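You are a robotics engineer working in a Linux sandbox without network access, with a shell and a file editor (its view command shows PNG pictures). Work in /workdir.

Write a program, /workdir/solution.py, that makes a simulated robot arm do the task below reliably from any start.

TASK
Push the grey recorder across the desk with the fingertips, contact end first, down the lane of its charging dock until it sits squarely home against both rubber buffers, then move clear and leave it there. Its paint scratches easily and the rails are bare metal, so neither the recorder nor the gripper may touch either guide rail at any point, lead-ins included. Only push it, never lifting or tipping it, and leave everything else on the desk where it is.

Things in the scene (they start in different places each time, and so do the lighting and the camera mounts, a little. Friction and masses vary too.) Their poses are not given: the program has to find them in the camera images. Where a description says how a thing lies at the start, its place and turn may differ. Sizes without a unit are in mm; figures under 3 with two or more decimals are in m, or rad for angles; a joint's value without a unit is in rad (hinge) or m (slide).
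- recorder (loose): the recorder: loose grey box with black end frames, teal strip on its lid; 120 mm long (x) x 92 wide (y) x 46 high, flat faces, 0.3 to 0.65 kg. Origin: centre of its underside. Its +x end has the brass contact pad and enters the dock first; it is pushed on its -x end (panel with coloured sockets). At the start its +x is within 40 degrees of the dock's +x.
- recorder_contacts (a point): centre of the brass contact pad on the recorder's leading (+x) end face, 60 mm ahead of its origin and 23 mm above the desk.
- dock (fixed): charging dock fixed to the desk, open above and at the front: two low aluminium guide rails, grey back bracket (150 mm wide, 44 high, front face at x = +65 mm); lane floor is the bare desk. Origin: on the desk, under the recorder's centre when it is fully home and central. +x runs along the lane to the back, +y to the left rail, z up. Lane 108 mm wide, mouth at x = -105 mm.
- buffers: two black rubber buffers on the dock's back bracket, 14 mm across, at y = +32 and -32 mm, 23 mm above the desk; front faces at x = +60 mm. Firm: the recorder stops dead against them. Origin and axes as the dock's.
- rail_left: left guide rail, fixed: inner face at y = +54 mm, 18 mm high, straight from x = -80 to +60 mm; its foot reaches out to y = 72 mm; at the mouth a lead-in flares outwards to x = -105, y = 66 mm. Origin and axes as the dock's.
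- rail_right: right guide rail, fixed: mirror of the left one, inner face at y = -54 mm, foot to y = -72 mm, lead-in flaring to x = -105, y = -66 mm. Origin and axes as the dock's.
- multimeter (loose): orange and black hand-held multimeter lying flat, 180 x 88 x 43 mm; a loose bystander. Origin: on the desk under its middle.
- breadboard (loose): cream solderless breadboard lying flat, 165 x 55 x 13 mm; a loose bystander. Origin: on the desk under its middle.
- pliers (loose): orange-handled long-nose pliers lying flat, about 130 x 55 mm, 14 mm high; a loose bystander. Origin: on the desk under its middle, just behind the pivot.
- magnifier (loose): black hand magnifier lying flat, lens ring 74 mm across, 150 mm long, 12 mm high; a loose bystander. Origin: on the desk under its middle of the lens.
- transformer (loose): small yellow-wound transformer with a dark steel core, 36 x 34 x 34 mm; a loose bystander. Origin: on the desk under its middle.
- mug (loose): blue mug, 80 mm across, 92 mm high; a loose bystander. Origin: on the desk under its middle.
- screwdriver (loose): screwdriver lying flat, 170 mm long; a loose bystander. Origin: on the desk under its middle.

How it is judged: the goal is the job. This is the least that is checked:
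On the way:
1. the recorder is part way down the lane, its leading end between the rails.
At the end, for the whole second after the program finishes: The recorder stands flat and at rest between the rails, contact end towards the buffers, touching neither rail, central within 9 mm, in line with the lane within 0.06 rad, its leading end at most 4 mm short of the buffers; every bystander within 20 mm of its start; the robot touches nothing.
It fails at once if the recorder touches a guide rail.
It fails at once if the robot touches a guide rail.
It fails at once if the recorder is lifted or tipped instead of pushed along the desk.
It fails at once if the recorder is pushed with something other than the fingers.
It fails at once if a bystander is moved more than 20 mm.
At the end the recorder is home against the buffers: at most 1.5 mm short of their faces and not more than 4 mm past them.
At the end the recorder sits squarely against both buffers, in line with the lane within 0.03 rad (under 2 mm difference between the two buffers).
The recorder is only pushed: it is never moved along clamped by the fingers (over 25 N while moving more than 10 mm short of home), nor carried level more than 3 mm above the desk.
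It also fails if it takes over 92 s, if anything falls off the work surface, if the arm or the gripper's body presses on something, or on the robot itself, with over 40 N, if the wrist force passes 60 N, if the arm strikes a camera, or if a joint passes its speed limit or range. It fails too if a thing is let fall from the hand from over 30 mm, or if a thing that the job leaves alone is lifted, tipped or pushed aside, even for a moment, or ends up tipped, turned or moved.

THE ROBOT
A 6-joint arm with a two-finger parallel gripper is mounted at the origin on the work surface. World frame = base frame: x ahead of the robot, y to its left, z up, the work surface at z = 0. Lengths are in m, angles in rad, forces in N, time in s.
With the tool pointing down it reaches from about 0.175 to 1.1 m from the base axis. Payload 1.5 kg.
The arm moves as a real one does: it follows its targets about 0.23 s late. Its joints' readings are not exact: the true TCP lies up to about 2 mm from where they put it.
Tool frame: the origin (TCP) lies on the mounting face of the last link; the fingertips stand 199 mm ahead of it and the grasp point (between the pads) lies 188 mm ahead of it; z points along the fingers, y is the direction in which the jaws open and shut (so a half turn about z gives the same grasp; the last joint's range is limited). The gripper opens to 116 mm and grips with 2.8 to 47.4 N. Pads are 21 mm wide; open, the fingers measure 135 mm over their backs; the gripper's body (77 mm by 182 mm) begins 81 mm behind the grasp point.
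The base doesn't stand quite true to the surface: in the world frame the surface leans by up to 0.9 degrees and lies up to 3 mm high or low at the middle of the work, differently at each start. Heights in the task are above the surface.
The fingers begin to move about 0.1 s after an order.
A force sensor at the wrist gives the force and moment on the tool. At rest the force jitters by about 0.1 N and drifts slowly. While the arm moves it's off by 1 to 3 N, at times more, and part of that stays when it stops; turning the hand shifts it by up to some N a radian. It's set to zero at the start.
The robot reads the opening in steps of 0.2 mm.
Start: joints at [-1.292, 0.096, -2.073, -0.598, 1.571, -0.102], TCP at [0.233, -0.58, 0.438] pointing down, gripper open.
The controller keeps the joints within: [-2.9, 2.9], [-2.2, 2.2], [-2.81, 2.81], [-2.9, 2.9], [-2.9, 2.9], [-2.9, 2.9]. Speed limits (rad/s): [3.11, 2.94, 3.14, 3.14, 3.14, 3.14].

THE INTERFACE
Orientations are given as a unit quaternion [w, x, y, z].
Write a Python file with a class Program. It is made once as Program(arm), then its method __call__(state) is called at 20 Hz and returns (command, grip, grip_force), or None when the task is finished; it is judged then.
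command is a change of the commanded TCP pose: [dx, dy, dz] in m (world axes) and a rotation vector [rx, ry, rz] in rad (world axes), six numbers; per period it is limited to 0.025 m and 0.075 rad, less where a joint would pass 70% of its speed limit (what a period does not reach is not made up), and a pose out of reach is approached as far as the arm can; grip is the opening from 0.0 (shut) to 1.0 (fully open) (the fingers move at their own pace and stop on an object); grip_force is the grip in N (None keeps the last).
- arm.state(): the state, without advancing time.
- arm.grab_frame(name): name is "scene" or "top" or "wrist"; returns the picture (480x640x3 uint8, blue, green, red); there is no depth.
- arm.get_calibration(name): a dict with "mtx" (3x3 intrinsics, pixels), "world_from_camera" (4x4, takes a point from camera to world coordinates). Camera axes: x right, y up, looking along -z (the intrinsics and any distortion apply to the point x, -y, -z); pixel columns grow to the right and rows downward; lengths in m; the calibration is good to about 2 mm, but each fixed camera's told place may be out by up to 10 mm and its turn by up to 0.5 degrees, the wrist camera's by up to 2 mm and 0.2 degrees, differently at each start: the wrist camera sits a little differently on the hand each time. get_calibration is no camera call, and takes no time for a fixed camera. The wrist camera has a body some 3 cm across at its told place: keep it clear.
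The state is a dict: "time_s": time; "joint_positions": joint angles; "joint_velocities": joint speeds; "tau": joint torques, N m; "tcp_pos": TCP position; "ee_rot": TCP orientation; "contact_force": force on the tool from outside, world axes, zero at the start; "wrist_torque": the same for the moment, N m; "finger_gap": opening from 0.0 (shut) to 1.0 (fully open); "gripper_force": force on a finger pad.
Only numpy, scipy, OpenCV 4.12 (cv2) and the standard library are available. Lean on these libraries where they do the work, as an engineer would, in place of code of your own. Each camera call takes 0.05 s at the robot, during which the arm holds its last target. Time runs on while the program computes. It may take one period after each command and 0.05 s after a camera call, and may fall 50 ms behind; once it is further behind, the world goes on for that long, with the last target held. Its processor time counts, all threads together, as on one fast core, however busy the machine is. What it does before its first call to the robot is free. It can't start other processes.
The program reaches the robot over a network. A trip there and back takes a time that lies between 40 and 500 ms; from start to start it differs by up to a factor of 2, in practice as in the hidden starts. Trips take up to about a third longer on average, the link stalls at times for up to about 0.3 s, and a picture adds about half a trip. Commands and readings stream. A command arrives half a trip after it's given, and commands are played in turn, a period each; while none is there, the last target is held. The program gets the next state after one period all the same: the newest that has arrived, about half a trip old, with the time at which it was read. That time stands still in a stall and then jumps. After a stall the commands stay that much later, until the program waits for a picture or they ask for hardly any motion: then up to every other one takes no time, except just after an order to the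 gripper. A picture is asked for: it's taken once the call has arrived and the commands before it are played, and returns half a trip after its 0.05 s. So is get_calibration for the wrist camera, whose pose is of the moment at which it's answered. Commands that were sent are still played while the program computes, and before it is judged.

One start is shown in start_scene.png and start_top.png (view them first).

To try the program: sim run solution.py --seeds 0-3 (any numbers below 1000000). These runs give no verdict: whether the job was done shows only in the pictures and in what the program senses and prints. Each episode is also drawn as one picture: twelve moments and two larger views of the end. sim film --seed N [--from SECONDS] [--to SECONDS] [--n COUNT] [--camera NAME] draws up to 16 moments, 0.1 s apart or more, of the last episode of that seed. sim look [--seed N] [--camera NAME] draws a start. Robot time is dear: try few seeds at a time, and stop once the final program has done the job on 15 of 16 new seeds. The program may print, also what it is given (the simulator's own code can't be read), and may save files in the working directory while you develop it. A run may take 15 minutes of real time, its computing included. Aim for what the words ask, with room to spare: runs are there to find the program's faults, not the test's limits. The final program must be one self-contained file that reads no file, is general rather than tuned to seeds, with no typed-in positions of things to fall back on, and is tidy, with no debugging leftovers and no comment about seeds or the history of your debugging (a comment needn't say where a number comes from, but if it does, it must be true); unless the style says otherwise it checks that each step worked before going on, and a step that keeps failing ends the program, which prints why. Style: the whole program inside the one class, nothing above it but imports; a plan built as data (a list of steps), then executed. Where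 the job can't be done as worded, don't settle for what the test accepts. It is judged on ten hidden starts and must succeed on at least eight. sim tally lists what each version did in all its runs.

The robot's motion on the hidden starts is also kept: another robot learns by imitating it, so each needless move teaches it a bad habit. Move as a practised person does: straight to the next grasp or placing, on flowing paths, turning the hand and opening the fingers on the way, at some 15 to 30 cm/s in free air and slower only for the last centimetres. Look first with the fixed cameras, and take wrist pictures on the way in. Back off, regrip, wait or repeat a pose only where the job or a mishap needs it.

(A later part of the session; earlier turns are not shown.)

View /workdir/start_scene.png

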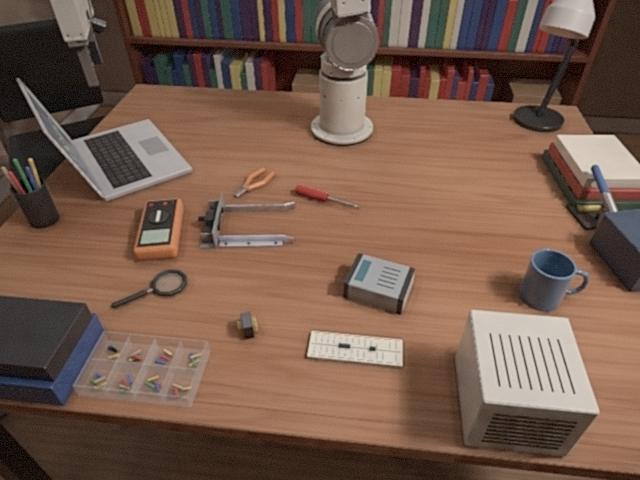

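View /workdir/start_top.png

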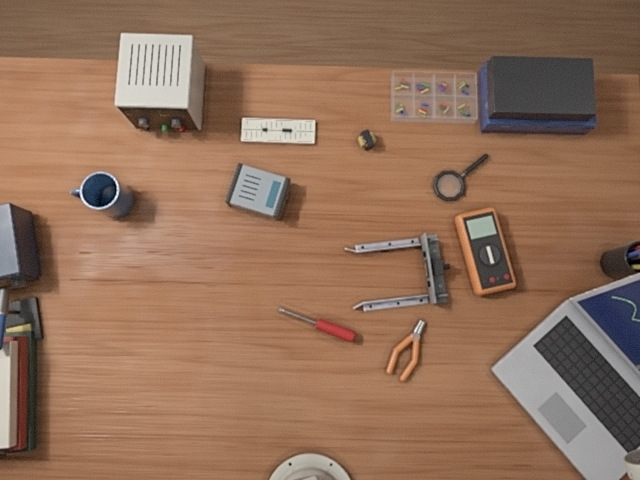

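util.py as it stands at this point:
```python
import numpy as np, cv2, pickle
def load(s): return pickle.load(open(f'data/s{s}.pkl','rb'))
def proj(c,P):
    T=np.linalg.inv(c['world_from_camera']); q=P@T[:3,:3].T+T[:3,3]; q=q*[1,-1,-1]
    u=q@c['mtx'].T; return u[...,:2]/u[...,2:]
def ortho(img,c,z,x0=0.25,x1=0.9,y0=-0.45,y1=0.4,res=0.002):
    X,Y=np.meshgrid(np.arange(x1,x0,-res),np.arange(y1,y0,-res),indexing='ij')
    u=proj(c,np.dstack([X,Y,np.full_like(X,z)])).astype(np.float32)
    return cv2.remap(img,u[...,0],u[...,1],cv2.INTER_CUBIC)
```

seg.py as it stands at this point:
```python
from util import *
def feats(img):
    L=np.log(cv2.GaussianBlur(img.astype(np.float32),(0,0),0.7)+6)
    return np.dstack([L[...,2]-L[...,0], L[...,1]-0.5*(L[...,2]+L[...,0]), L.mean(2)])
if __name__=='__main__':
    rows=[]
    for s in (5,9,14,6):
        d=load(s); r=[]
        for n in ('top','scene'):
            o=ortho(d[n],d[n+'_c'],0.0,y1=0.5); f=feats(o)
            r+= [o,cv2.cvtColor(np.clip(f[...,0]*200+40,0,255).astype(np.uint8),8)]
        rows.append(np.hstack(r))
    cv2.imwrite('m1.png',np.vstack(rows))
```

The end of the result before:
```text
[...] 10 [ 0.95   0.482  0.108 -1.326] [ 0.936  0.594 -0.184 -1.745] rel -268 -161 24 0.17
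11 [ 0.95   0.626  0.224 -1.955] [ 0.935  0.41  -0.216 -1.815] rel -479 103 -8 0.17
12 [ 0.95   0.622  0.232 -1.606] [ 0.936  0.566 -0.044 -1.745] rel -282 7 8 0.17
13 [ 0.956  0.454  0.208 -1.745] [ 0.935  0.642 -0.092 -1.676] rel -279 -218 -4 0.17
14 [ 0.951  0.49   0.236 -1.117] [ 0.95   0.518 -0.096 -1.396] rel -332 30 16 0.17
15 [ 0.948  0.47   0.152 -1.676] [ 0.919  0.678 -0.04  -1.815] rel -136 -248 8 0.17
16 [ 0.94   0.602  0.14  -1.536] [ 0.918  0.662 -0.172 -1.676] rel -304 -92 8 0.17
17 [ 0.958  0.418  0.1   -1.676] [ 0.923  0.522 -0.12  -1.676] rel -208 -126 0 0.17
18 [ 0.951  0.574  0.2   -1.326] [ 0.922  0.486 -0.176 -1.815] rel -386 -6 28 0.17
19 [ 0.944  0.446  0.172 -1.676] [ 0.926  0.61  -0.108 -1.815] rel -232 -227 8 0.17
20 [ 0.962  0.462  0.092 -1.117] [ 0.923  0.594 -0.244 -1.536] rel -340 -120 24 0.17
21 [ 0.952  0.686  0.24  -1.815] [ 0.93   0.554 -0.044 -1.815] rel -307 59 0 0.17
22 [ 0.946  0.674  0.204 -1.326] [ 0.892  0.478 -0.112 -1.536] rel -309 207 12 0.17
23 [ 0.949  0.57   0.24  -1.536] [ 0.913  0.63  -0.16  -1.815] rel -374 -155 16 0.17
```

```bash
cd /workdir; (cat coarse.py; cat <<'E'
import pickle
from scipy.spatial.transform import Rotation as R
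class Program:
    def __init__(s, arm):
        s.arm=arm; s.g=s.run(); s.log=[]; s.pics=[]; s.grip=0.5
    def __call__(s, st):
        s.st=st; s.log.append((st,getattr(s,'p',None)))
        return next(s.g,None)
    def rot(s,yaw): return R.from_euler('z',yaw)*R.from_euler('x',np.pi)
    def go(s,p):
        r=s.rot(p[3]); d=np.r_[p[:3]-s.p[:3],(r*s.r.inv()).as_rotvec()]; s.p=np.array(p); s.r=r
        return d,s.grip,20
    def move(s,p,T):
        a=s.p.copy(); n=int(T*20)
        for k in range(1,n+1):
            t=k/n; yield s.go(a+(np.array(p)-a)*(3*t*t-2*t**3))
    def twist(s,v,u,k,dist):
        # about recorder centre 0.07 ahead
        for i in range(int(dist/v*20)):
            p=s.p.copy(); h=np.array([np.cos(p[3]),np.sin(p[3])]); l=np.array([-h[1],h[0]])
            c=p[:2]+0.07*h+(h+u*l)*v/20; p[3]+=k*v/20; p[:2]=c-0.07*np.array([np.cos(p[3]),np.sin(p[3])])
            yield s.go(p)
    def pic(s,tag,wait=8):
        for i in range(wait): yield s.go(s.p)
        a=s.arm.state(); im=s.arm.grab_frame('wrist'); b=s.arm.state(); c=s.arm.get_calibration('wrist')
        s.pics.append(dict(tag=tag,img=im,c=c,st=b,p=s.p.copy())); print(tag,a['time_s'],b['time_s'],b['contact_force'].round(1))
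    def run(s):
        st=s.st; s.r=R.from_quat(st['ee_rot'],scalar_first=True); x=s.r.as_matrix()[:,0]
        s.p=np.r_[st['tcp_pos'],np.arctan2(x[1],x[0])]
        r,d=coarse(s.arm.grab_frame('top'),s.arm.get_calibration('top'))
        hd=np.array([np.cos(d[3]),np.sin(d[3])]); hr=np.array([np.cos(r[3]),np.sin(r[3])])
        yield from s.move(np.r_[d[1:3]-0.10*hd,0.36,d[3]],2.5); yield from s.pic('dock')
        yield from s.move(np.r_[r[1:3]-0.09*hr,0.30,r[3]],2); yield from s.pic('rec')
        yield from s.move(np.r_[r[1:3]-0.09*hr,0.225,r[3]],1); yield from s.pic('down')
        yield from s.twist(.03,0,0,.035); yield from s.pic('straight')
        s.pics[-1]['scene']=s.arm.grab_frame('scene')
        for u,k in ((.4,0),(-.7,0),(0,8),(-.5,12),(.5,-14),(0,-5),(1.0,0)):
            yield from s.twist(.04,u,k,.025); yield from s.pic(f'u{u} k{k}')
        pickle.dump((s.pics,s.log,r,d),open('data/probe.pkl','wb'))
E
) > probe2.py; sim run probe2.py --seeds 18; python3 -c "
import pickle,cv2,numpy as np
P=pickle.load(open('data/probe.pkl','rb'))[0]
I=[p['img'] for p in P]+[P[3]['scene']]
cv2.imwrite('m1.png',np.vstack([np.hstack(I[k:k+3]) for k in range(0,12,3)]))"
```

View /workdir/m1.png

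```text
seed 18: ran (18.67 s, 0.17 s of it while the program computed)
  peaks (forces smoothed over 0.04 s; joint_speed as a share of its limit): {'wrist_N': 2.69, 'joint_speed': 0.33}
  printed:
    dock 3.1667 3.2917 [1.  1.2 0.4]
    rec 5.7333 5.8417 [-0.   0.4 -0.1]
    down 7.2833 7.3917 [-0.   0.4 -0. ]
    straight 8.9833 9.1 [-0.2  1.1 -1. ]
    u0.4 k0 10.25 10.3667 [-0.1  2.1  1.3]
    u-0.7 k0 11.4083 11.525 [ 0.3  1.4 -0.9]
    u0 k8 12.5667 12.6833 [-0.9  0.7 -1.1]
    u-0.5 k12 13.725 13.8417 [-1.3  0.1  0.5]
    u0.5 k-14 14.8833 15.0 [-1.   0.8  0.9]
    u0 k-5 16.0417 16.1583 [0.1 1.7 1.4]
    u1.0 k0 17.2 17.3167 [-0.8  1.1  0.3]
seed 18 drawn, picture: /workdir/pics/film_26_18.png
1 run
```

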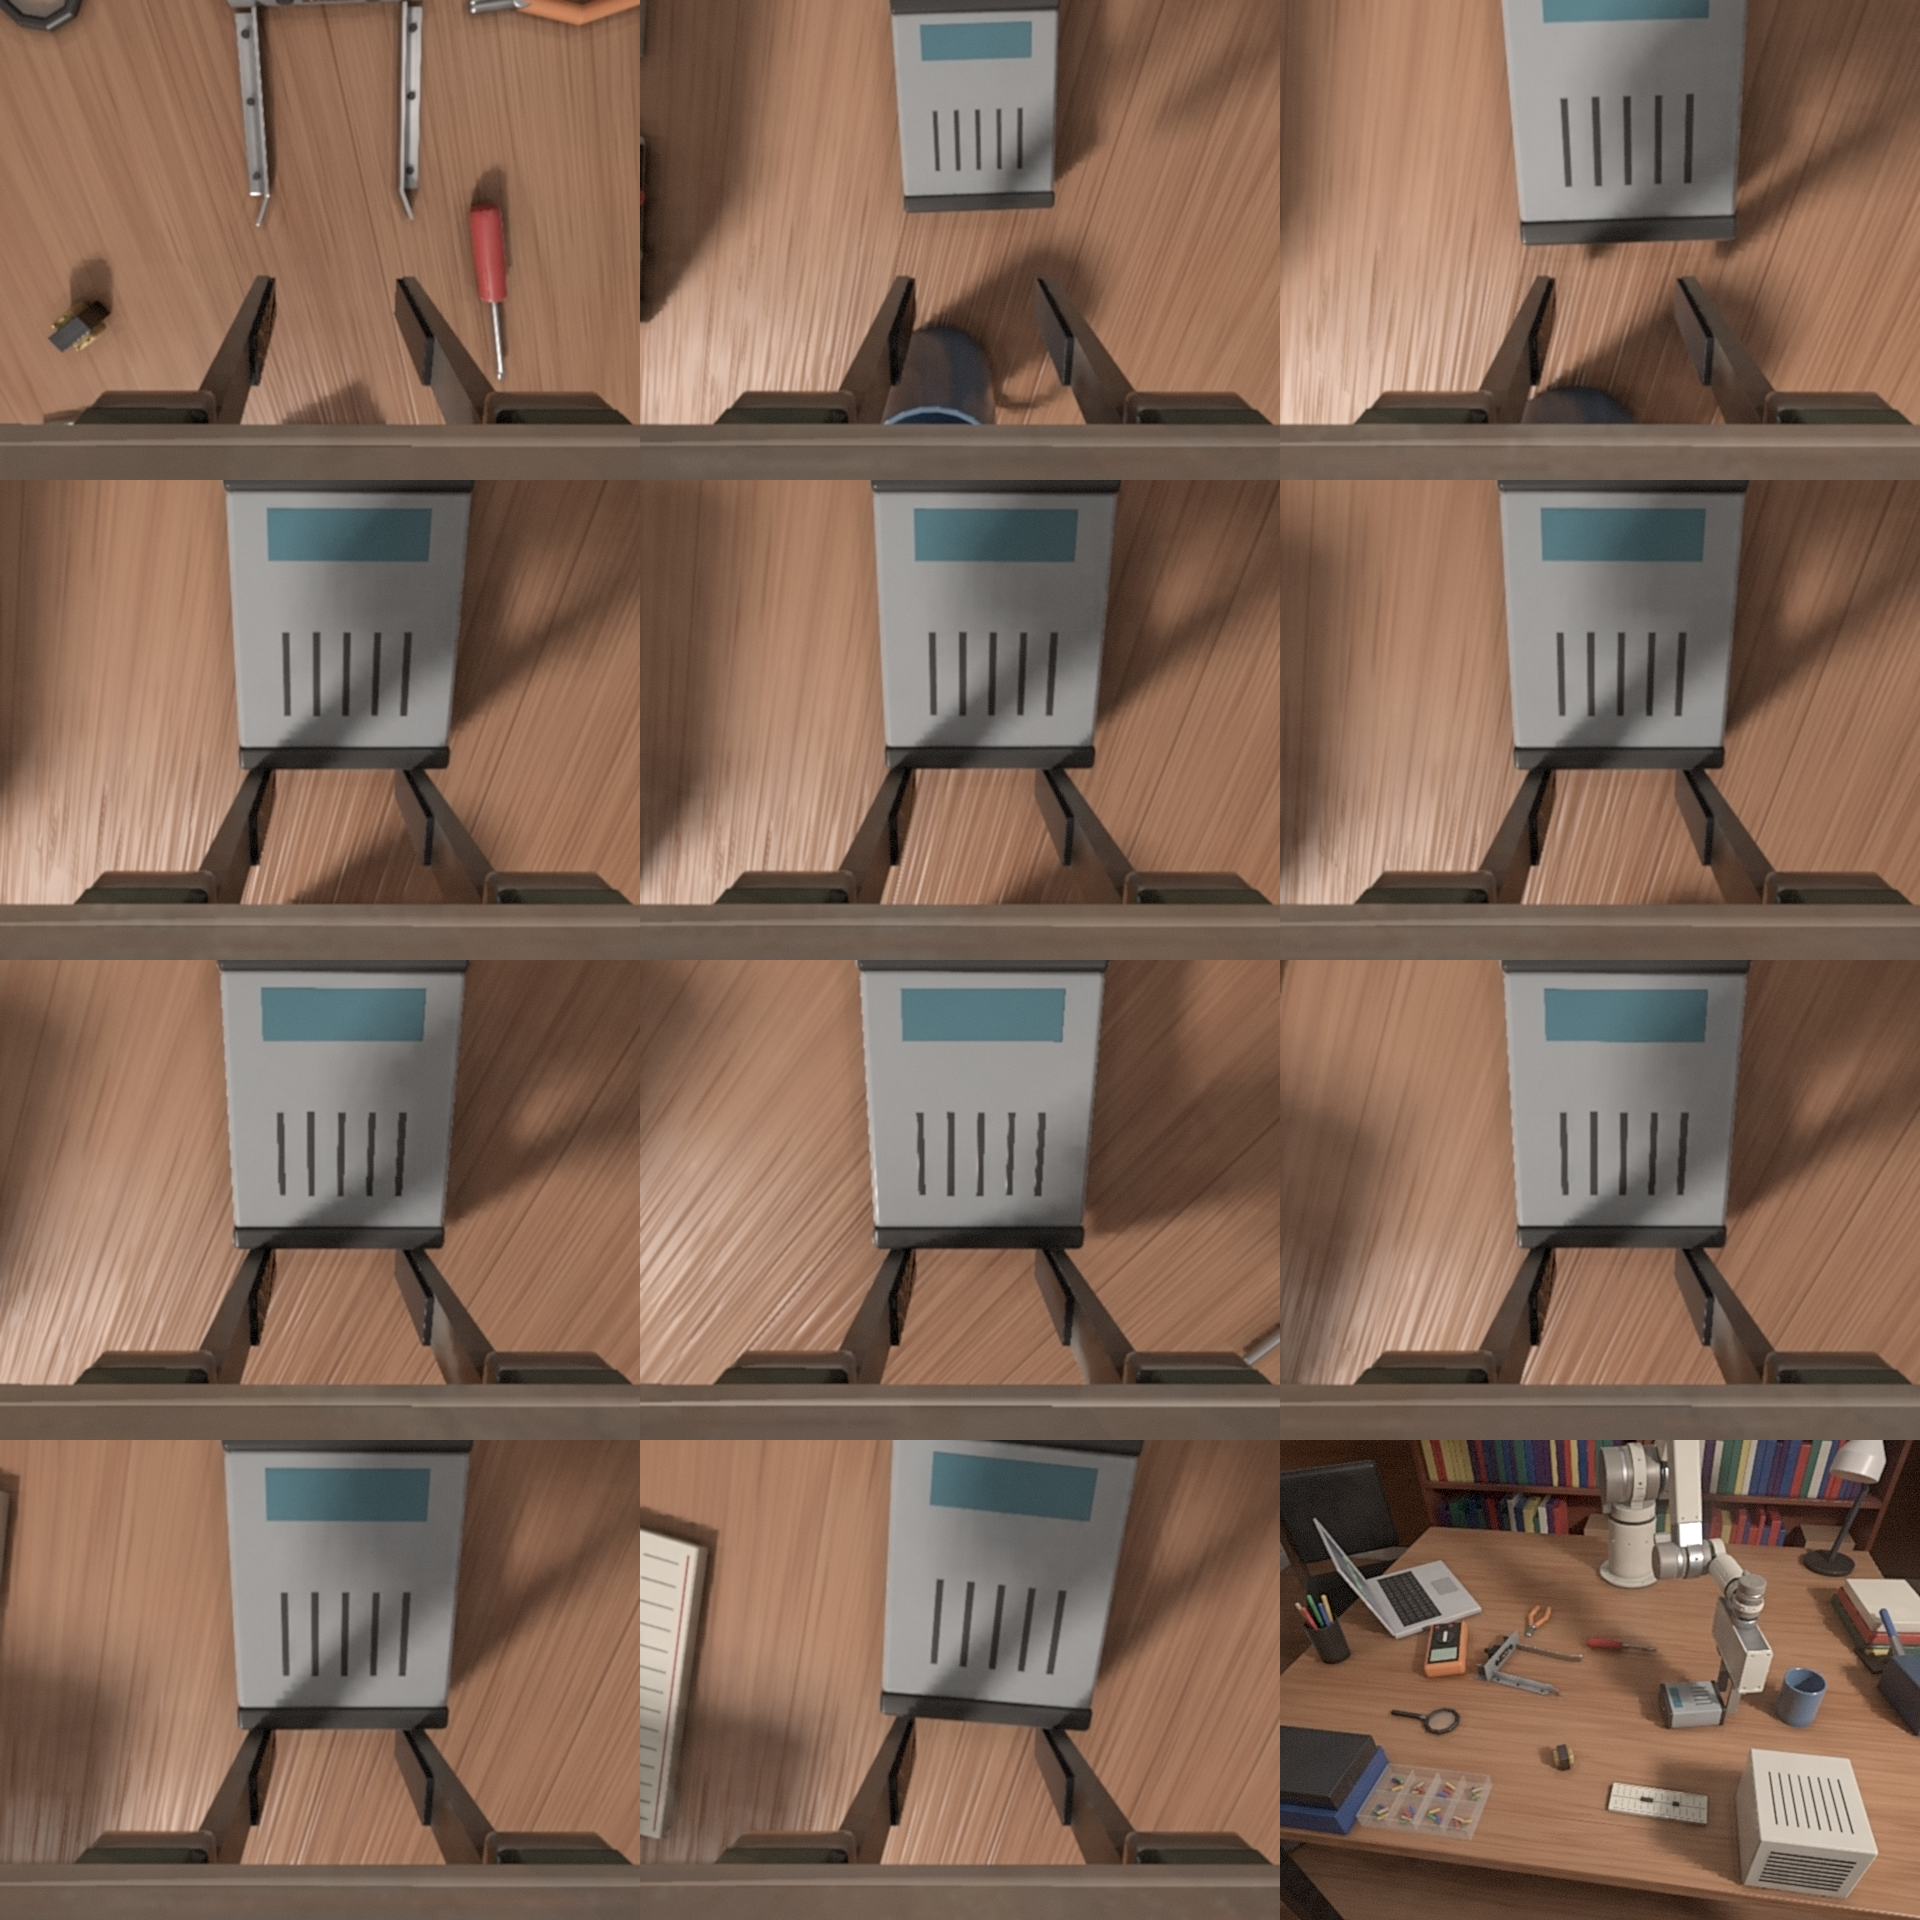

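```bash
cd /workdir; cat > an1.py <<'E'
from util import *
P,log,r,d=pickle.load(open('data/probe.pkl','rb'))
def rect(p,pose,z,xr,yr,res=0.00025):
    x,y=np.meshgrid(np.arange(*xr,res),np.arange(yr[1],yr[0],-res))
    c,s=np.cos(pose[2]),np.sin(pose[2])
    u=proj(p['c'],np.dstack([pose[0]+c*x-s*y,pose[1]+s*x+c*y,0*x+z])).astype(np.float32)
    return cv2.remap(p['img'],u[...,0],u[...,1],cv2.INTER_CUBIC)
a=rect(P[0],d[1:],0.003,(-.12,.12),(-.1,.1)); b=rect(P[1],r[1:],0.046,(-.08,.08),(-.1,.1))
cv2.imwrite('z.png',np.hstack([a,b]))
for st,p in log[1:70:2]: print(round(st['time_s'],3),p[:3].round(4),st['tcp_pos'].round(4),st['contact_force'].round(1))
for p in P: print(p['tag'],((p['st']['tcp_pos']-p['p'][:3])*1e3).round(2))
E
python3 an1.py
```

View /workdir/z.png

```text
0.317 [ 0.2331 -0.5793  0.4369] [ 0.2328 -0.5798  0.437 ] [-0.   0.   0.1]
0.417 [ 0.2357 -0.5747  0.4362] [ 0.2328 -0.5798  0.437 ] [-0.   0.   0.2]
0.517 [ 0.2406 -0.5658  0.4348] [ 0.2328 -0.5798  0.437 ] [-0.3 -0.2  0.1]
0.617 [ 0.2476 -0.5531  0.4329] [ 0.2338 -0.5784  0.4368] [-0.4 -0.8  0.5]
0.717 [ 0.2565 -0.537   0.4304] [ 0.2375 -0.5716  0.4359] [ 0.4 -0.4 -0.5]
0.817 [ 0.2672 -0.5178  0.4274] [ 0.2437 -0.5602  0.4342] [ 0.1  0.  -1.2]
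0.917 [ 0.2793 -0.4959  0.4241] [ 0.2518 -0.546   0.4322] [ 0.9 -0.9 -0. ]
1.017 [ 0.2927 -0.4717  0.4204] [ 0.2615 -0.529   0.4299] [-0.9 -0.3  1. ]
1.117 [ 0.3072 -0.4455  0.4163] [ 0.2727 -0.5092  0.4269] [-0.3 -0.9 -0.2]
1.217 [ 0.3225 -0.4178  0.4121] [ 0.2853 -0.4869  0.4235] [1.4 0.5 1.3]
1.317 [ 0.3385 -0.389   0.4077] [ 0.2991 -0.4623  0.4198] [ 0.  -1.2  1.1]
1.417 [ 0.3549 -0.3594  0.4031] [ 0.3139 -0.4359  0.4158] [ 1.2 -0.2 -0.4]
1.517 [ 0.3715 -0.3294  0.3985] [ 0.3294 -0.4081  0.4115] [ 0.6 -0.6 -0.1]
1.617 [ 0.3881 -0.2994  0.3939] [ 0.3455 -0.3793  0.4071] [-0.9  1.7 -0.5]
1.717 [ 0.4045 -0.2698  0.3893] [ 0.3619 -0.3499  0.4025] [-0.7  1.6  1.6]
1.817 [ 0.4205 -0.241   0.3849] [ 0.3784 -0.3202  0.3979] [-1.6 -0.9 -0.3]
1.917 [ 0.4358 -0.2133  0.3806] [ 0.3947 -0.2906  0.3934] [ 0.5  1.6 -1.5]
2.017 [ 0.4503 -0.1872  0.3766] [ 0.4106 -0.2614  0.3896] [ 0.5 -0.8  0.7]
2.117 [ 0.4637 -0.1629  0.3729] [ 0.4258 -0.233   0.3874] [-0.1 -0.7  1.4]
2.217 [ 0.4758 -0.141   0.3695] [ 0.4404 -0.206   0.3839] [-1.1 -1.  -0.4]
2.3 [ 0.4865 -0.1218  0.3666] [ 0.4515 -0.1846  0.3798] [1.7 1.2 2.4]
2.3 [ 0.4954 -0.1057  0.3641] [ 0.4515 -0.1846  0.3798] [1.7 1.2 2.4]
2.3 [ 0.5024 -0.093   0.3622] [ 0.4515 -0.1846  0.3798] [1.7 1.2 2.4]
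2.617 [ 0.5073 -0.0842  0.3608] [ 0.4786 -0.1269  0.3664] [0.8 1.7 0.4]
2.717 [ 0.5099 -0.0796  0.3601] [ 0.4825 -0.122   0.3665] [ 1.2  0.3 -0.1]
2.817 [ 0.5102 -0.079   0.36  ] [ 0.4884 -0.1142  0.366 ] [1.3 1.1 0.9]
2.917 [ 0.5102 -0.079   0.36  ] [ 0.4948 -0.1033  0.3643] [2.2 1.5 1.5]
3.017 [ 0.5102 -0.079   0.36  ] [ 0.5003 -0.0932  0.3625] [ 0.9  0.2 -0.9]
3.117 [ 0.5102 -0.079   0.36  ] [ 0.5046 -0.0858  0.3614] [ 1.7  1.1 -0. ]
3.383 [ 0.5103 -0.0783  0.3599] [ 0.5094 -0.0801  0.3609] [1.1 1.1 0.2]
3.483 [ 0.5109 -0.0731  0.359 ] [ 0.5097 -0.0797  0.3609] [1.  1.2 0.1]
3.583 [ 0.512  -0.0632  0.3574] [ 0.51   -0.0787  0.3607] [0.8 1.1 0.3]
3.683 [ 0.5136 -0.0492  0.3551] [ 0.5107 -0.0751  0.3604] [ 0.5  0.6 -0. ]
3.783 [ 0.5156 -0.0317  0.3523] [ 0.5121 -0.0677  0.3597] [ 1.1  0.  -0.4]
3.883 [ 0.518  -0.0111  0.3489] [ 0.514  -0.0562  0.3584] [ 0.5  0.9 -0.1]
dock [-1.52 -1.74  0.97]
rec [ 0.03 -1.04  1.04]
down [ 0.16 -0.14  1.58]
straight [-0.04  0.04  0.74]
u0.4 k0 [-0.01  0.16  1.33]
u-0.7 k0 [0.17 0.15 0.66]
u0 k8 [0.03 0.12 0.73]
u-0.5 k12 [0.24 0.29 0.93]
u0.5 k-14 [-1.34 -0.15  1.61]
u0 k-5 [-0.11  0.08  0.85]
u1.0 k0 [-0.35  0.05  0.83]
```

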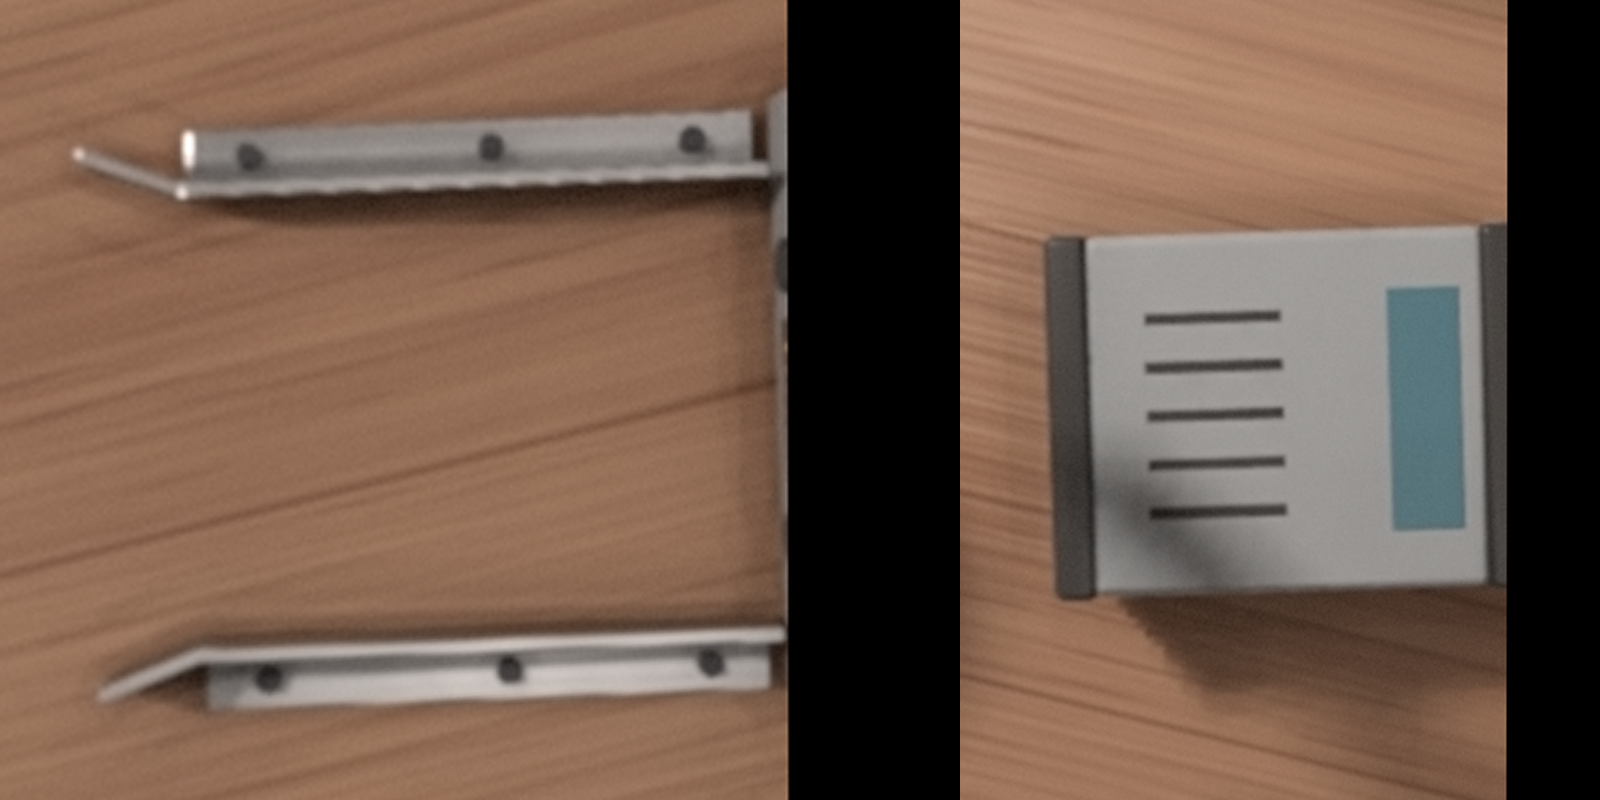

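```bash
cd /workdir; cat > an2.py <<'E'
from util import *
from scipy.optimize import least_squares
from scipy.spatial.transform import Rotation as R
P,log,r,d=pickle.load(open('data/probe.pkl','rb'))
def line(a,b,z,n,ch,k):
    t=(np.arange(k)+.5)/k
    return [[*(np.array(a)+(np.array(b)-a)*s),z,*n,ch] for s in t]
def recm():
    E=[];G=[]
    def add(g,e): E.extend(e); G.extend([g]*len(e))
    for y in (-24,-12,0,12,24):
        for s in (-1,1): add(f'v{y}_{s}',line((-33,y+1.2*s),(-3,y+1.2*s),46,(0,s),0,5))
        add('v0',line((-35,y),(-35,y),46,(-1,0),0,1)); add('v1',line((-1,y),(-1,y),46,(1,0),0,1))
    add('t0',line((26,-28),(26,28),46,(-1,0),0,12)); add('t1',line((44,-28),(44,28),46,(1,0),0,12))
    for s in (-1,1):
        add(f'ts{s}',line((28,30*s),(42,30*s),46,(0,s),0,6))
        add(f'lid{s}',line((50*s,-40),(50*s,40),46,(-s,0),0,14))
    E=np.array(E);E[:,:3]/=1e3;return E,np.array(G)
def place(p,X):
    c,s=np.cos(p[2]),np.sin(p[2]); return np.stack([p[0]+c*X[...,0]-s*X[...,1],p[1]+s*X[...,0]+c*X[...,1],p[3]+X[...,2]],-1)
def fit(img,c,p,E,reach=(.005,.002,.001)):
    f=cv2.GaussianBlur(np.log(img[...,2].astype(np.float32)+6),(0,0),.8)
    N=np.c_[E[:,3:5],np.zeros(len(E))]
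    for rr in reach:
        o=np.linspace(-rr,rr,41); X=E[:,None,:3]+o[None,:,None]*N[:,None]
        u=proj(c,place(p,X)).astype(np.float32)
        v=cv2.remap(f,u[...,0],u[...,1],cv2.INTER_CUBIC,borderValue=np.nan); g=np.gradient(v,o,axis=1)
        ok=np.isfinite(g).all(1); g=np.nan_to_num(g); m=g.max(1,keepdims=True); w=np.clip(g-.6*m,0,None)+1e-9
        off=(w*o).sum(1)/w.sum(1); ok&=m[:,0]>50
        q=proj(c,place(p,E[:,:3]+off[:,None]*N)); n=u[:,-1]-u[:,0]; n/=np.linalg.norm(n,axis=1)[:,None]
        p=least_squares(lambda p:((proj(c,place(p,E[:,:3]))-q)*n).sum(1)[ok],p,loss='cauchy',f_scale=.5).x
    return p,off,ok
E,G=recm(); p=np.r_[r[1:],0]
for i,q in enumerate(P[1:]):
    st=q['st']; x=R.from_quat(st['ee_rot'],scalar_first=True).as_matrix()[:,0]; yaw=np.arctan2(x[1],x[0])
    if i>=2: p=np.r_[st['tcp_pos'][:2]+.0705*x[:2],yaw-(.08 if i==9 else 0),p[3]]
    for k in range(2): p,off,ok=fit(q['img'],q['c'],p,E)
    e=p[:2]-st['tcp_pos'][:2]
    print(q['tag'],'rel',round(e@x[:2]*1e3,2),round((x[0]*e[1]-x[1]*e[0])*1e3,2),round(p[2]-yaw,4),p.round(4),ok.mean())
    if i in(0,2): print({str(g):round(float(np.median(off[G==g]))*1e3,2) for g in dict.fromkeys(G)})
E
python3 an2.py
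cat > seg.py <<'E'
from util import *
def fg(img):
    L=np.log(cv2.GaussianBlur(img.astype(np.float32),(0,0),0.8)+6)
    f=np.dstack([L[...,2]-L[...,0], L[...,1]-0.5*(L[...,2]+L[...,0]), L.mean(2)])
    m=np.median(f[120:400,100:540].reshape(-1,3),0)
    w=((np.abs(f-m)<[.55*m[0],.07,.7]).all(2)).astype(np.float32)
    bg=cv2.blur(f*w[...,None],(61,61))+1e-3*m; bg/=(cv2.blur(w,(61,61))+1e-3)[...,None]
    return f-bg,m
if __name__=='__main__':
    rows=[]
    for s in (5,9,14,6):
        d=load(s); e,m=fg(d['top']); print(m)
        rows.append(np.hstack([d['top'][60:380,60:540]]+[cv2.cvtColor(np.clip(e[60:380,60:540,k]*g+128,0,255).astype(np.uint8),8) for k,g in enumerate((250,800,90))]))
    cv2.imwrite('m1.png',np.vstack(rows))
E
python3 seg.py
```

View /workdir/m1.png

```text
rec rel 90.74 -2.79 0.0311 [ 0.5714  0.1975 -1.2967 -0.0017] 1.0
{'v-24_-1': 0.45, 'v-24_1': -0.38, 'v0': 0.0, 'v1': -0.05, 'v-12_-1': 0.13, 'v-12_1': -0.33, 'v0_-1': -0.05, 'v0_1': -0.1, 'v12_-1': -0.23, 'v12_1': 0.22, 'v24_-1': -0.53, 'v24_1': 0.34, 't0': 0.02, 't1': 0.07, 'ts-1': 0.47, 'lid-1': 0.55, 'ts1': 0.39, 'lid1': 0.52}
down rel 91.79 -3.41 0.0337 [ 5.7130e-01  1.9730e-01 -1.2928e+00  3.0000e-04] 0.717741935483871
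straight rel 70.17 -3.91 -0.0031 [ 0.5737  0.1849 -1.3295  0.0021] 0.9435483870967742
{'v-24_-1': 0.27, 'v-24_1': 0.02, 'v0': -0.63, 'v1': 0.4, 'v-12_-1': 0.07, 'v-12_1': -0.09, 'v0_-1': 0.08, 'v0_1': -0.01, 'v12_-1': 0.05, 'v12_1': 0.13, 'v24_-1': -0.16, 'v24_1': 0.18, 't0': 0.01, 't1': -0.02, 'ts-1': 0.12, 'lid-1': 0.0, 'ts1': 0.18, 'lid1': 0.61}
u0.4 k0 rel 70.52 -6.34 -0.0061 [ 0.5866  0.1631 -1.3324 -0.    ] 1.0
u-0.7 k0 rel 70.52 -1.95 -0.0053 [ 5.8050e-01  1.3680e-01 -1.3318e+00  4.0000e-04] 1.0
u0 k8 rel 70.49 -1.71 0.0022 [ 5.8850e-01  1.1390e-01 -1.1342e+00  3.0000e-04] 1.0
u-0.5 k12 rel 70.59 -1.57 0.0023 [ 5.920e-01  8.700e-02 -8.471e-01  4.000e-04] 1.0
u0.5 k-14 rel 70.74 -2.65 -0.0116 [ 0.6125  0.073  -1.1898 -0.0014] 1.0
u0 k-5 rel 70.15 -3.25 -0.0034 [ 0.6204  0.0511 -1.3045  0.0025] 0.9435483870967742
u1.0 k0 rel 74.93 2.12 -0.0926 [ 6.561e-01  3.110e-02 -1.395e+00 -6.000e-04] 0.6854838709677419
[ 0.50153065 -0.00899148  4.739776  ]
[ 0.5373721  -0.00991297  4.820845  ]
[ 0.49072933 -0.02055311  4.750466  ]
[5.7933450e-01 3.4070015e-03 4.7377563e+00]
```

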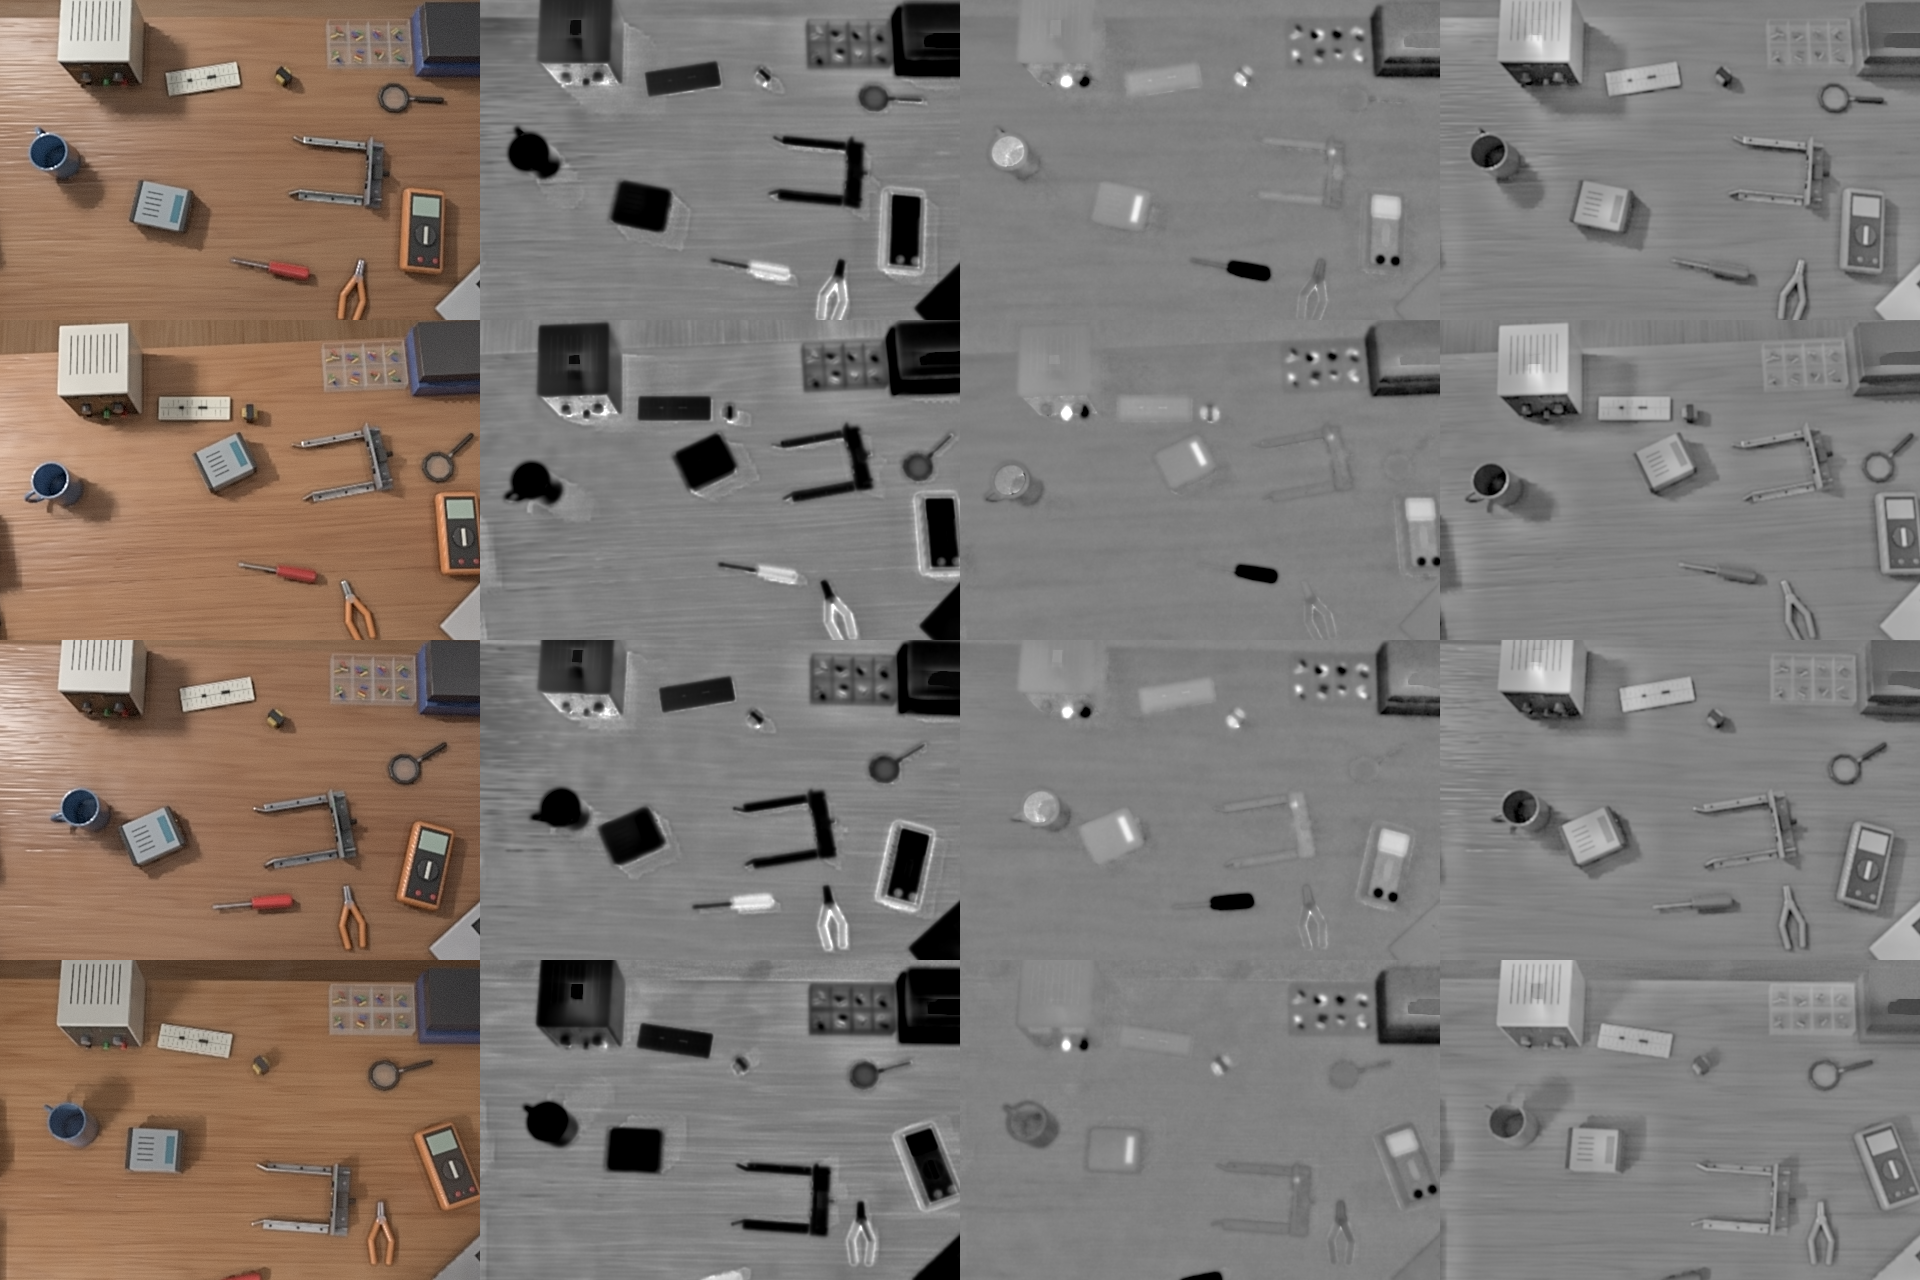

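```bash
cd /workdir; python3 - <<'E'
s=open('probe2.py').read()
i=s.index("        yield from s.move(np.r_[d[1:3]")
s=s[:i]+'''        a=s.p.copy(); b=np.r_[r[1:3]+0.06*hr,0.33,r[3]]
        yield from s.move(np.r_[d[1:3]-0.05*hd,0.35,d[3]],2.2); yield from s.pic('dock',0); yield from s.pic('dock',10)
        yield from s.move(b,1.8)
        a=s.p.copy(); b=np.r_[r[1:3]-0.085*hr,0.33,r[3]]
        for k in range(1,17):
            yield s.go(a+(b-a)*k/16)
            if k in(12,16): yield from s.pic('fly',0)
        yield from s.pic('rec')
        yield from s.move(np.r_[r[1:3]-0.085*hr,0.229,r[3]],0.8)
        yield from s.twist(.03,0,0,.03); yield from s.pic('straight',6)
        for u,k in ((.3,0),(.3,0),(-.3,0),(-.3,0),(-.45,9),(-.45,9),(0,-6),(0,-6),(.15,0)):
            yield from s.twist(.06,u,k,.03); yield from s.pic(f'u{u} k{k}',6)
        pickle.dump((s.pics,s.log,r,d),open('data/probe3.pkl','wb'))
'''
s=s.replace("st=b,","st=b,st0=a,")
open('probe3.py','w').write(s)
E
sim run probe3.py --seeds 11
python3 - <<'E'
src=open('an2.py').read().split("E,G=recm()")[0].replace('probe.pkl','probe3.pkl').replace("np.log(img[...,2].astype(np.float32)+6)","img[...,2].astype(np.float32)/100").replace("50*s","49*s")
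exec(src)
E,G=recm(); big=np.array([g[0]!='v' for g in G])
hs=lambda st:(lambda T:(T.__setitem__((slice(3),slice(3)),R.from_quat(st['ee_rot'],scalar_first=True).as_matrix()),T.__setitem__((slice(3),3),st['tcp_pos']),T)[-1])(np.eye(4))
HE=np.linalg.inv(hs(P[1]['st']))@P[1]['c']['world_from_camera']
for i,q in enumerate(P[2:]):
    st=q['st']; x=hs(st)[:3,0]; yaw=np.arctan2(x[1],x[0]); c=dict(mtx=q['c']['mtx'],world_from_camera=hs(st)@HE)
    p=np.r_[r[1:],0] if i<3 else np.r_[st['tcp_pos'][:2]+.0705*x[:2],yaw,0]
    p,_,_=fit(q['img'],c,p,E[big],(.012,.012,.004)); p,off,ok=fit(q['img'],c,p,E,(.003,.0015))
    e=p[:2]-st['tcp_pos'][:2]
    print(q['tag'],'rel',round(e@x[:2]*1e3,2),round((x[0]*e[1]-x[1]*e[0])*1e3,2),round(p[2]-yaw,4),p.round(4),ok.mean().round(2))
    if i<3: print('    ',q['st0']['time_s'],q['st0']['tcp_pos'],st['time_s'],st['tcp_pos'],st['joint_velocities'].round(3))
    if i in(2,3): print({str(g):round(float(np.median(off[G==g]))*1e3,2) for g in dict.fromkeys(G)})
cv2.imwrite('m1.png',np.vstack([np.hstack([p['img'] for p in P[:2]]),np.hstack([p['img'] for p in P[2:4]])]))
E
```

View /workdir/m1.png

```text
seed 11: ran (19.03 s, 0.17 s of it while the program computed)
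  peaks (forces smoothed over 0.04 s; joint_speed as a share of its limit): {'wrist_N': 2.51, 'joint_speed': 0.31}
  printed:
    dock 2.4667 2.5833 [-1.   0.5  0.3]
    dock 3.125 3.25 [-1.1  0.3  0. ]
    fly 5.6917 5.8083 [-1.2 -0.6 -0.3]
    fly 6.05 6.1667 [-1.5  0.2  0. ]
    rec 6.6167 6.7333 [-1.1  0.9 -0. ]
    straight 8.875 8.9917 [-0.9  1.5 -0.8]
    u0.3 k0 9.8417 9.9667 [-1.5  2.   0.5]
    u0.3 k0 10.8083 10.925 [-1.2  2.2  1.4]
    u-0.3 k0 11.775 11.9 [-0.4  2.   1.3]
    u-0.3 k0 12.7417 12.8583 [-0.5  2.   0.9]
    u-0.45 k9 13.7 13.825 [-1.1  1.7  0.3]
    u-0.45 k9 14.6667 14.7833 [-0.3  1.3  0.2]
    u0 k-6 15.625 15.7417 [-0.3  1.4  1.6]
    u0 k-6 16.5917 16.7083 [-0.8  1.9  1.5]
    u0.15 k0 17.55 17.6667 [-0.6  1.1 -1.1]
seed 11 drawn, picture: /workdir/pics/film_27_11.png
1 run
fly rel 10.36 -43.82 -0.0003 [ 0.5902  0.2511 -1.9546 -0.2654] 0.21
     5.6917 [0.62682236 0.22472236 0.33088242] 5.8083 [0.63466915 0.24427404 0.33078802] [0.206 0.197 0.294 0.094 0.    0.198]
fly rel 59.67 0.88 0.0197 [ 0.6274  0.2248 -1.9365  0.0331] 0.38
     6.05 [0.64392777 0.26820294 0.33061121] 6.1667 [0.64898586 0.28044473 0.3305949 ] [0.15  0.164 0.26  0.085 0.001 0.143]
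rec rel 81.1 10.38 0.0203 [ 0.637   0.223  -1.935  -0.0093] 1.0
     6.6167 [0.65747873 0.30180367 0.33071377] 6.7333 [0.65775358 0.30205788 0.33091789] [ 0.002  0.003  0.006  0.002 -0.001  0.003]
{'v-24_-1': 0.26, 'v-24_1': -0.24, 'v0': -0.38, 'v1': -0.03, 'v-12_-1': 0.14, 'v-12_1': -0.17, 'v0_-1': 0.04, 'v0_1': 0.04, 'v12_-1': -0.07, 'v12_1': 0.19, 'v24_-1': -0.26, 'v24_1': 0.29, 't0': -0.03, 't1': -0.32, 'ts-1': 0.21, 'lid-1': 0.09, 'ts1': 0.24, 'lid1': 0.42}
straight rel 70.17 -1.07 -0.0019 [ 0.6195  0.2105 -1.9568 -0.0084] 0.83
{'v-24_-1': 0.0, 'v-24_1': 0.16, 'v0': 0.33, 'v1': -0.01, 'v-12_-1': 0.43, 'v-12_1': -0.03, 'v0_-1': 0.16, 'v0_1': 0.01, 'v12_-1': 0.05, 'v12_1': 0.3, 'v24_-1': -0.08, 'v24_1': 0.62, 't0': 0.09, 't1': -0.06, 'ts-1': 0.87, 'lid-1': 0.15, 'ts1': 0.06, 'lid1': 0.04}
u0.3 k0 rel 70.1 11.02 -0.0058 [ 0.6279  0.1751 -1.961  -0.0077] 1.0
u0.3 k0 rel 70.18 10.98 -0.0053 [ 0.6248  0.1439 -1.9605 -0.0077] 1.0
u-0.3 k0 rel 70.15 10.99 -0.0044 [ 0.6057  0.1193 -1.9594 -0.0077] 1.0
u-0.3 k0 rel 70.19 11.01 -0.0056 [ 0.586   0.0948 -1.9608 -0.0078] 1.0
u-0.45 k9 rel 70.14 10.9 -0.0047 [ 0.5657  0.0724 -1.6973 -0.0078] 1.0
u-0.45 k9 rel 70.09 11.25 0.0016 [ 0.5528  0.0455 -1.4216 -0.0077] 1.0
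u0 k-6 rel 70.16 11.35 -0.0018 [ 0.5552  0.0136 -1.5917 -0.0078] 1.0
u0 k-6 rel 70.13 11.0 -0.0075 [ 0.5515 -0.0182 -1.7777 -0.0074] 1.0
u0.15 k0 rel 70.48 10.68 0.0011 [ 0.5493 -0.0488 -1.7745 -0.0066] 1.0
```

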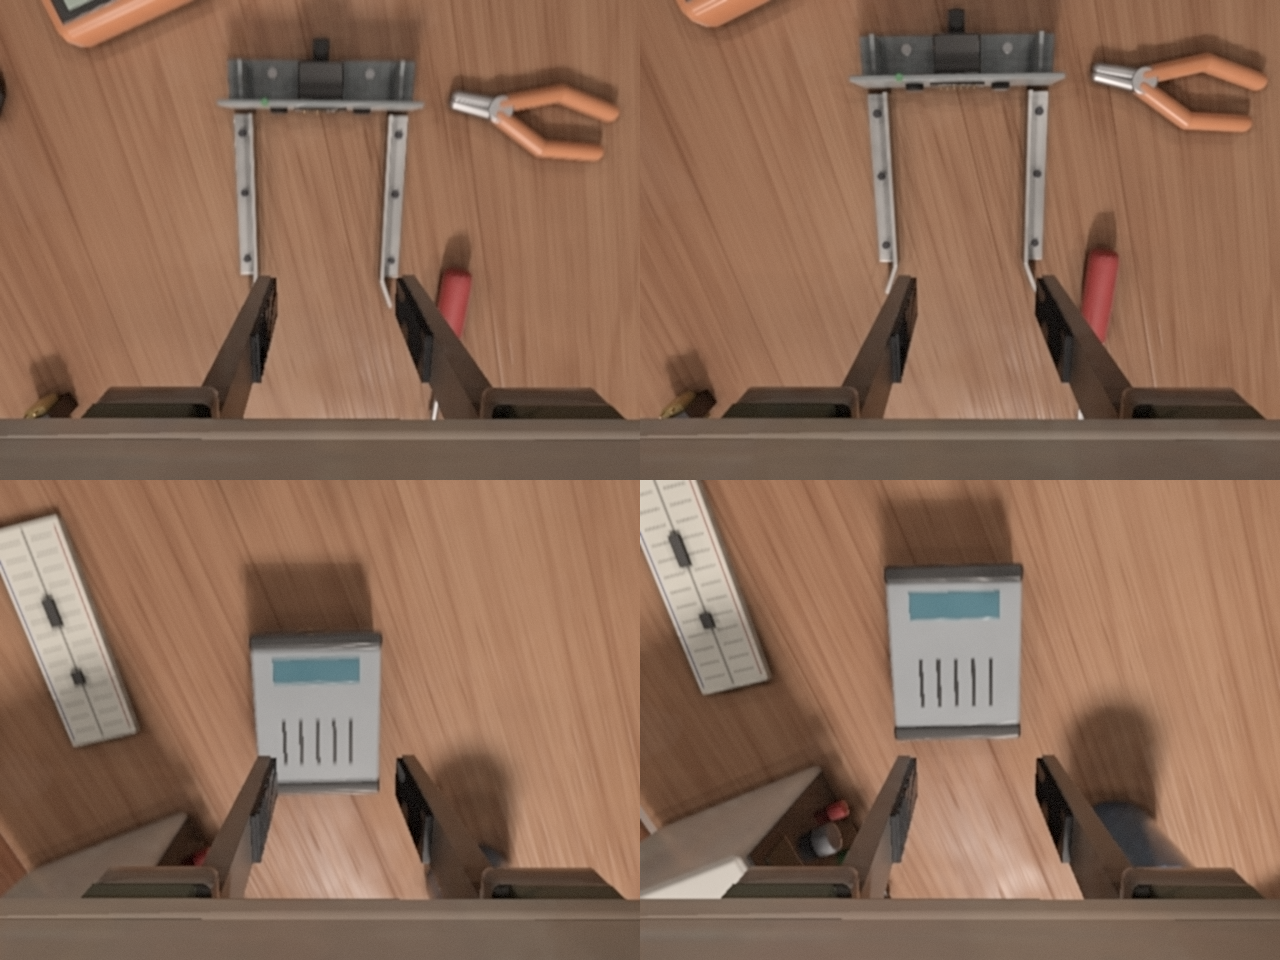

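```bash
cd /workdir; python3 - <<'E'
src=open('an2.py').read().split("E,G=recm()")[0].replace('probe.pkl','probe3.pkl').replace("np.log(img[...,2].astype(np.float32)+6)","img[...,2].astype(np.float32)/100").replace("50*s","49*s")
exec(src)
E,G=recm(); big=np.array([g[0]!='v' for g in G])
hs=lambda st:(lambda T:(T.__setitem__((slice(3),slice(3)),R.from_quat(st['ee_rot'],scalar_first=True).as_matrix()),T.__setitem__((slice(3),3),st['tcp_pos']),T)[-1])(np.eye(4))
HE=np.linalg.inv(hs(P[1]['st']))@P[1]['c']['world_from_camera']
for q in P[2:4]:
  for k in ('st0','st'):
    st=q[k]; c=dict(mtx=q['c']['mtx'],world_from_camera=hs(st)@HE)
    best=[]
    for a in np.arange(-.02,.021,.004):
        p=np.array([0.637-.36*a,0.223-.93*a,-1.935,-0.009])
        p,_,_=fit(q['img'],c,p,E[big],(.006,.004)); p,off,ok=fit(q['img'],c,p,E,(.003,.0015)); best.append((ok.mean(),*p))
    print(k,st['time_s'],st['tcp_pos'].round(4),np.round(max(best),4))
for st,p in log:
    if 5.4<st['time_s']<6.4: print(st['time_s'],st['tcp_pos'].round(4),p.round(4))
E
```

```text
st0 5.6917 [0.6268 0.2247 0.3309] [ 0.9919  0.634   0.2175 -1.9366 -0.0062]
st 5.8083 [0.6347 0.2443 0.3308] [ 0.9919  0.6418  0.237  -1.9362 -0.0063]
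st0 6.05 [0.6439 0.2682 0.3306] [ 1.      0.6358  0.2208 -1.9361 -0.0089]
st 6.1667 [0.649  0.2804 0.3306] [ 1.      0.6406  0.233  -1.9379 -0.009 ]
5.4417 [0.6096 0.1838 0.3307] [ 0.6273  0.2272  0.33   -1.9548]
5.4917 [0.613  0.1915 0.3309] [ 0.6307  0.2356  0.33   -1.9548]
5.5417 [0.6165 0.1996 0.331 ] [ 0.6341  0.244   0.33   -1.9548]
5.5917 [0.62   0.2079 0.331 ] [ 0.6375  0.2524  0.33   -1.9548]
5.6417 [0.6234 0.2163 0.3309] [ 0.6409  0.2608  0.33   -1.9548]
5.6917 [0.6268 0.2247 0.3309] [ 0.6443  0.2692  0.33   -1.9548]
5.9 [0.6399 0.2572 0.331 ] [ 0.6477  0.2776  0.33   -1.9548]
5.95 [0.6417 0.2617 0.331 ] [ 0.6511  0.286   0.33   -1.9548]
6.0 [0.6428 0.2649 0.3308] [ 0.6544  0.2944  0.33   -1.9548]
6.05 [0.6439 0.2682 0.3306] [ 0.6578  0.3028  0.33   -1.9548]
6.2667 [0.6544 0.2924 0.3312] [ 0.6578  0.3028  0.33   -1.9548]
6.3167 [0.656  0.2964 0.3313] [ 0.6578  0.3028  0.33   -1.9548]
6.3667 [0.6568 0.2989 0.3311] [ 0.6578  0.3028  0.33   -1.9548]
```

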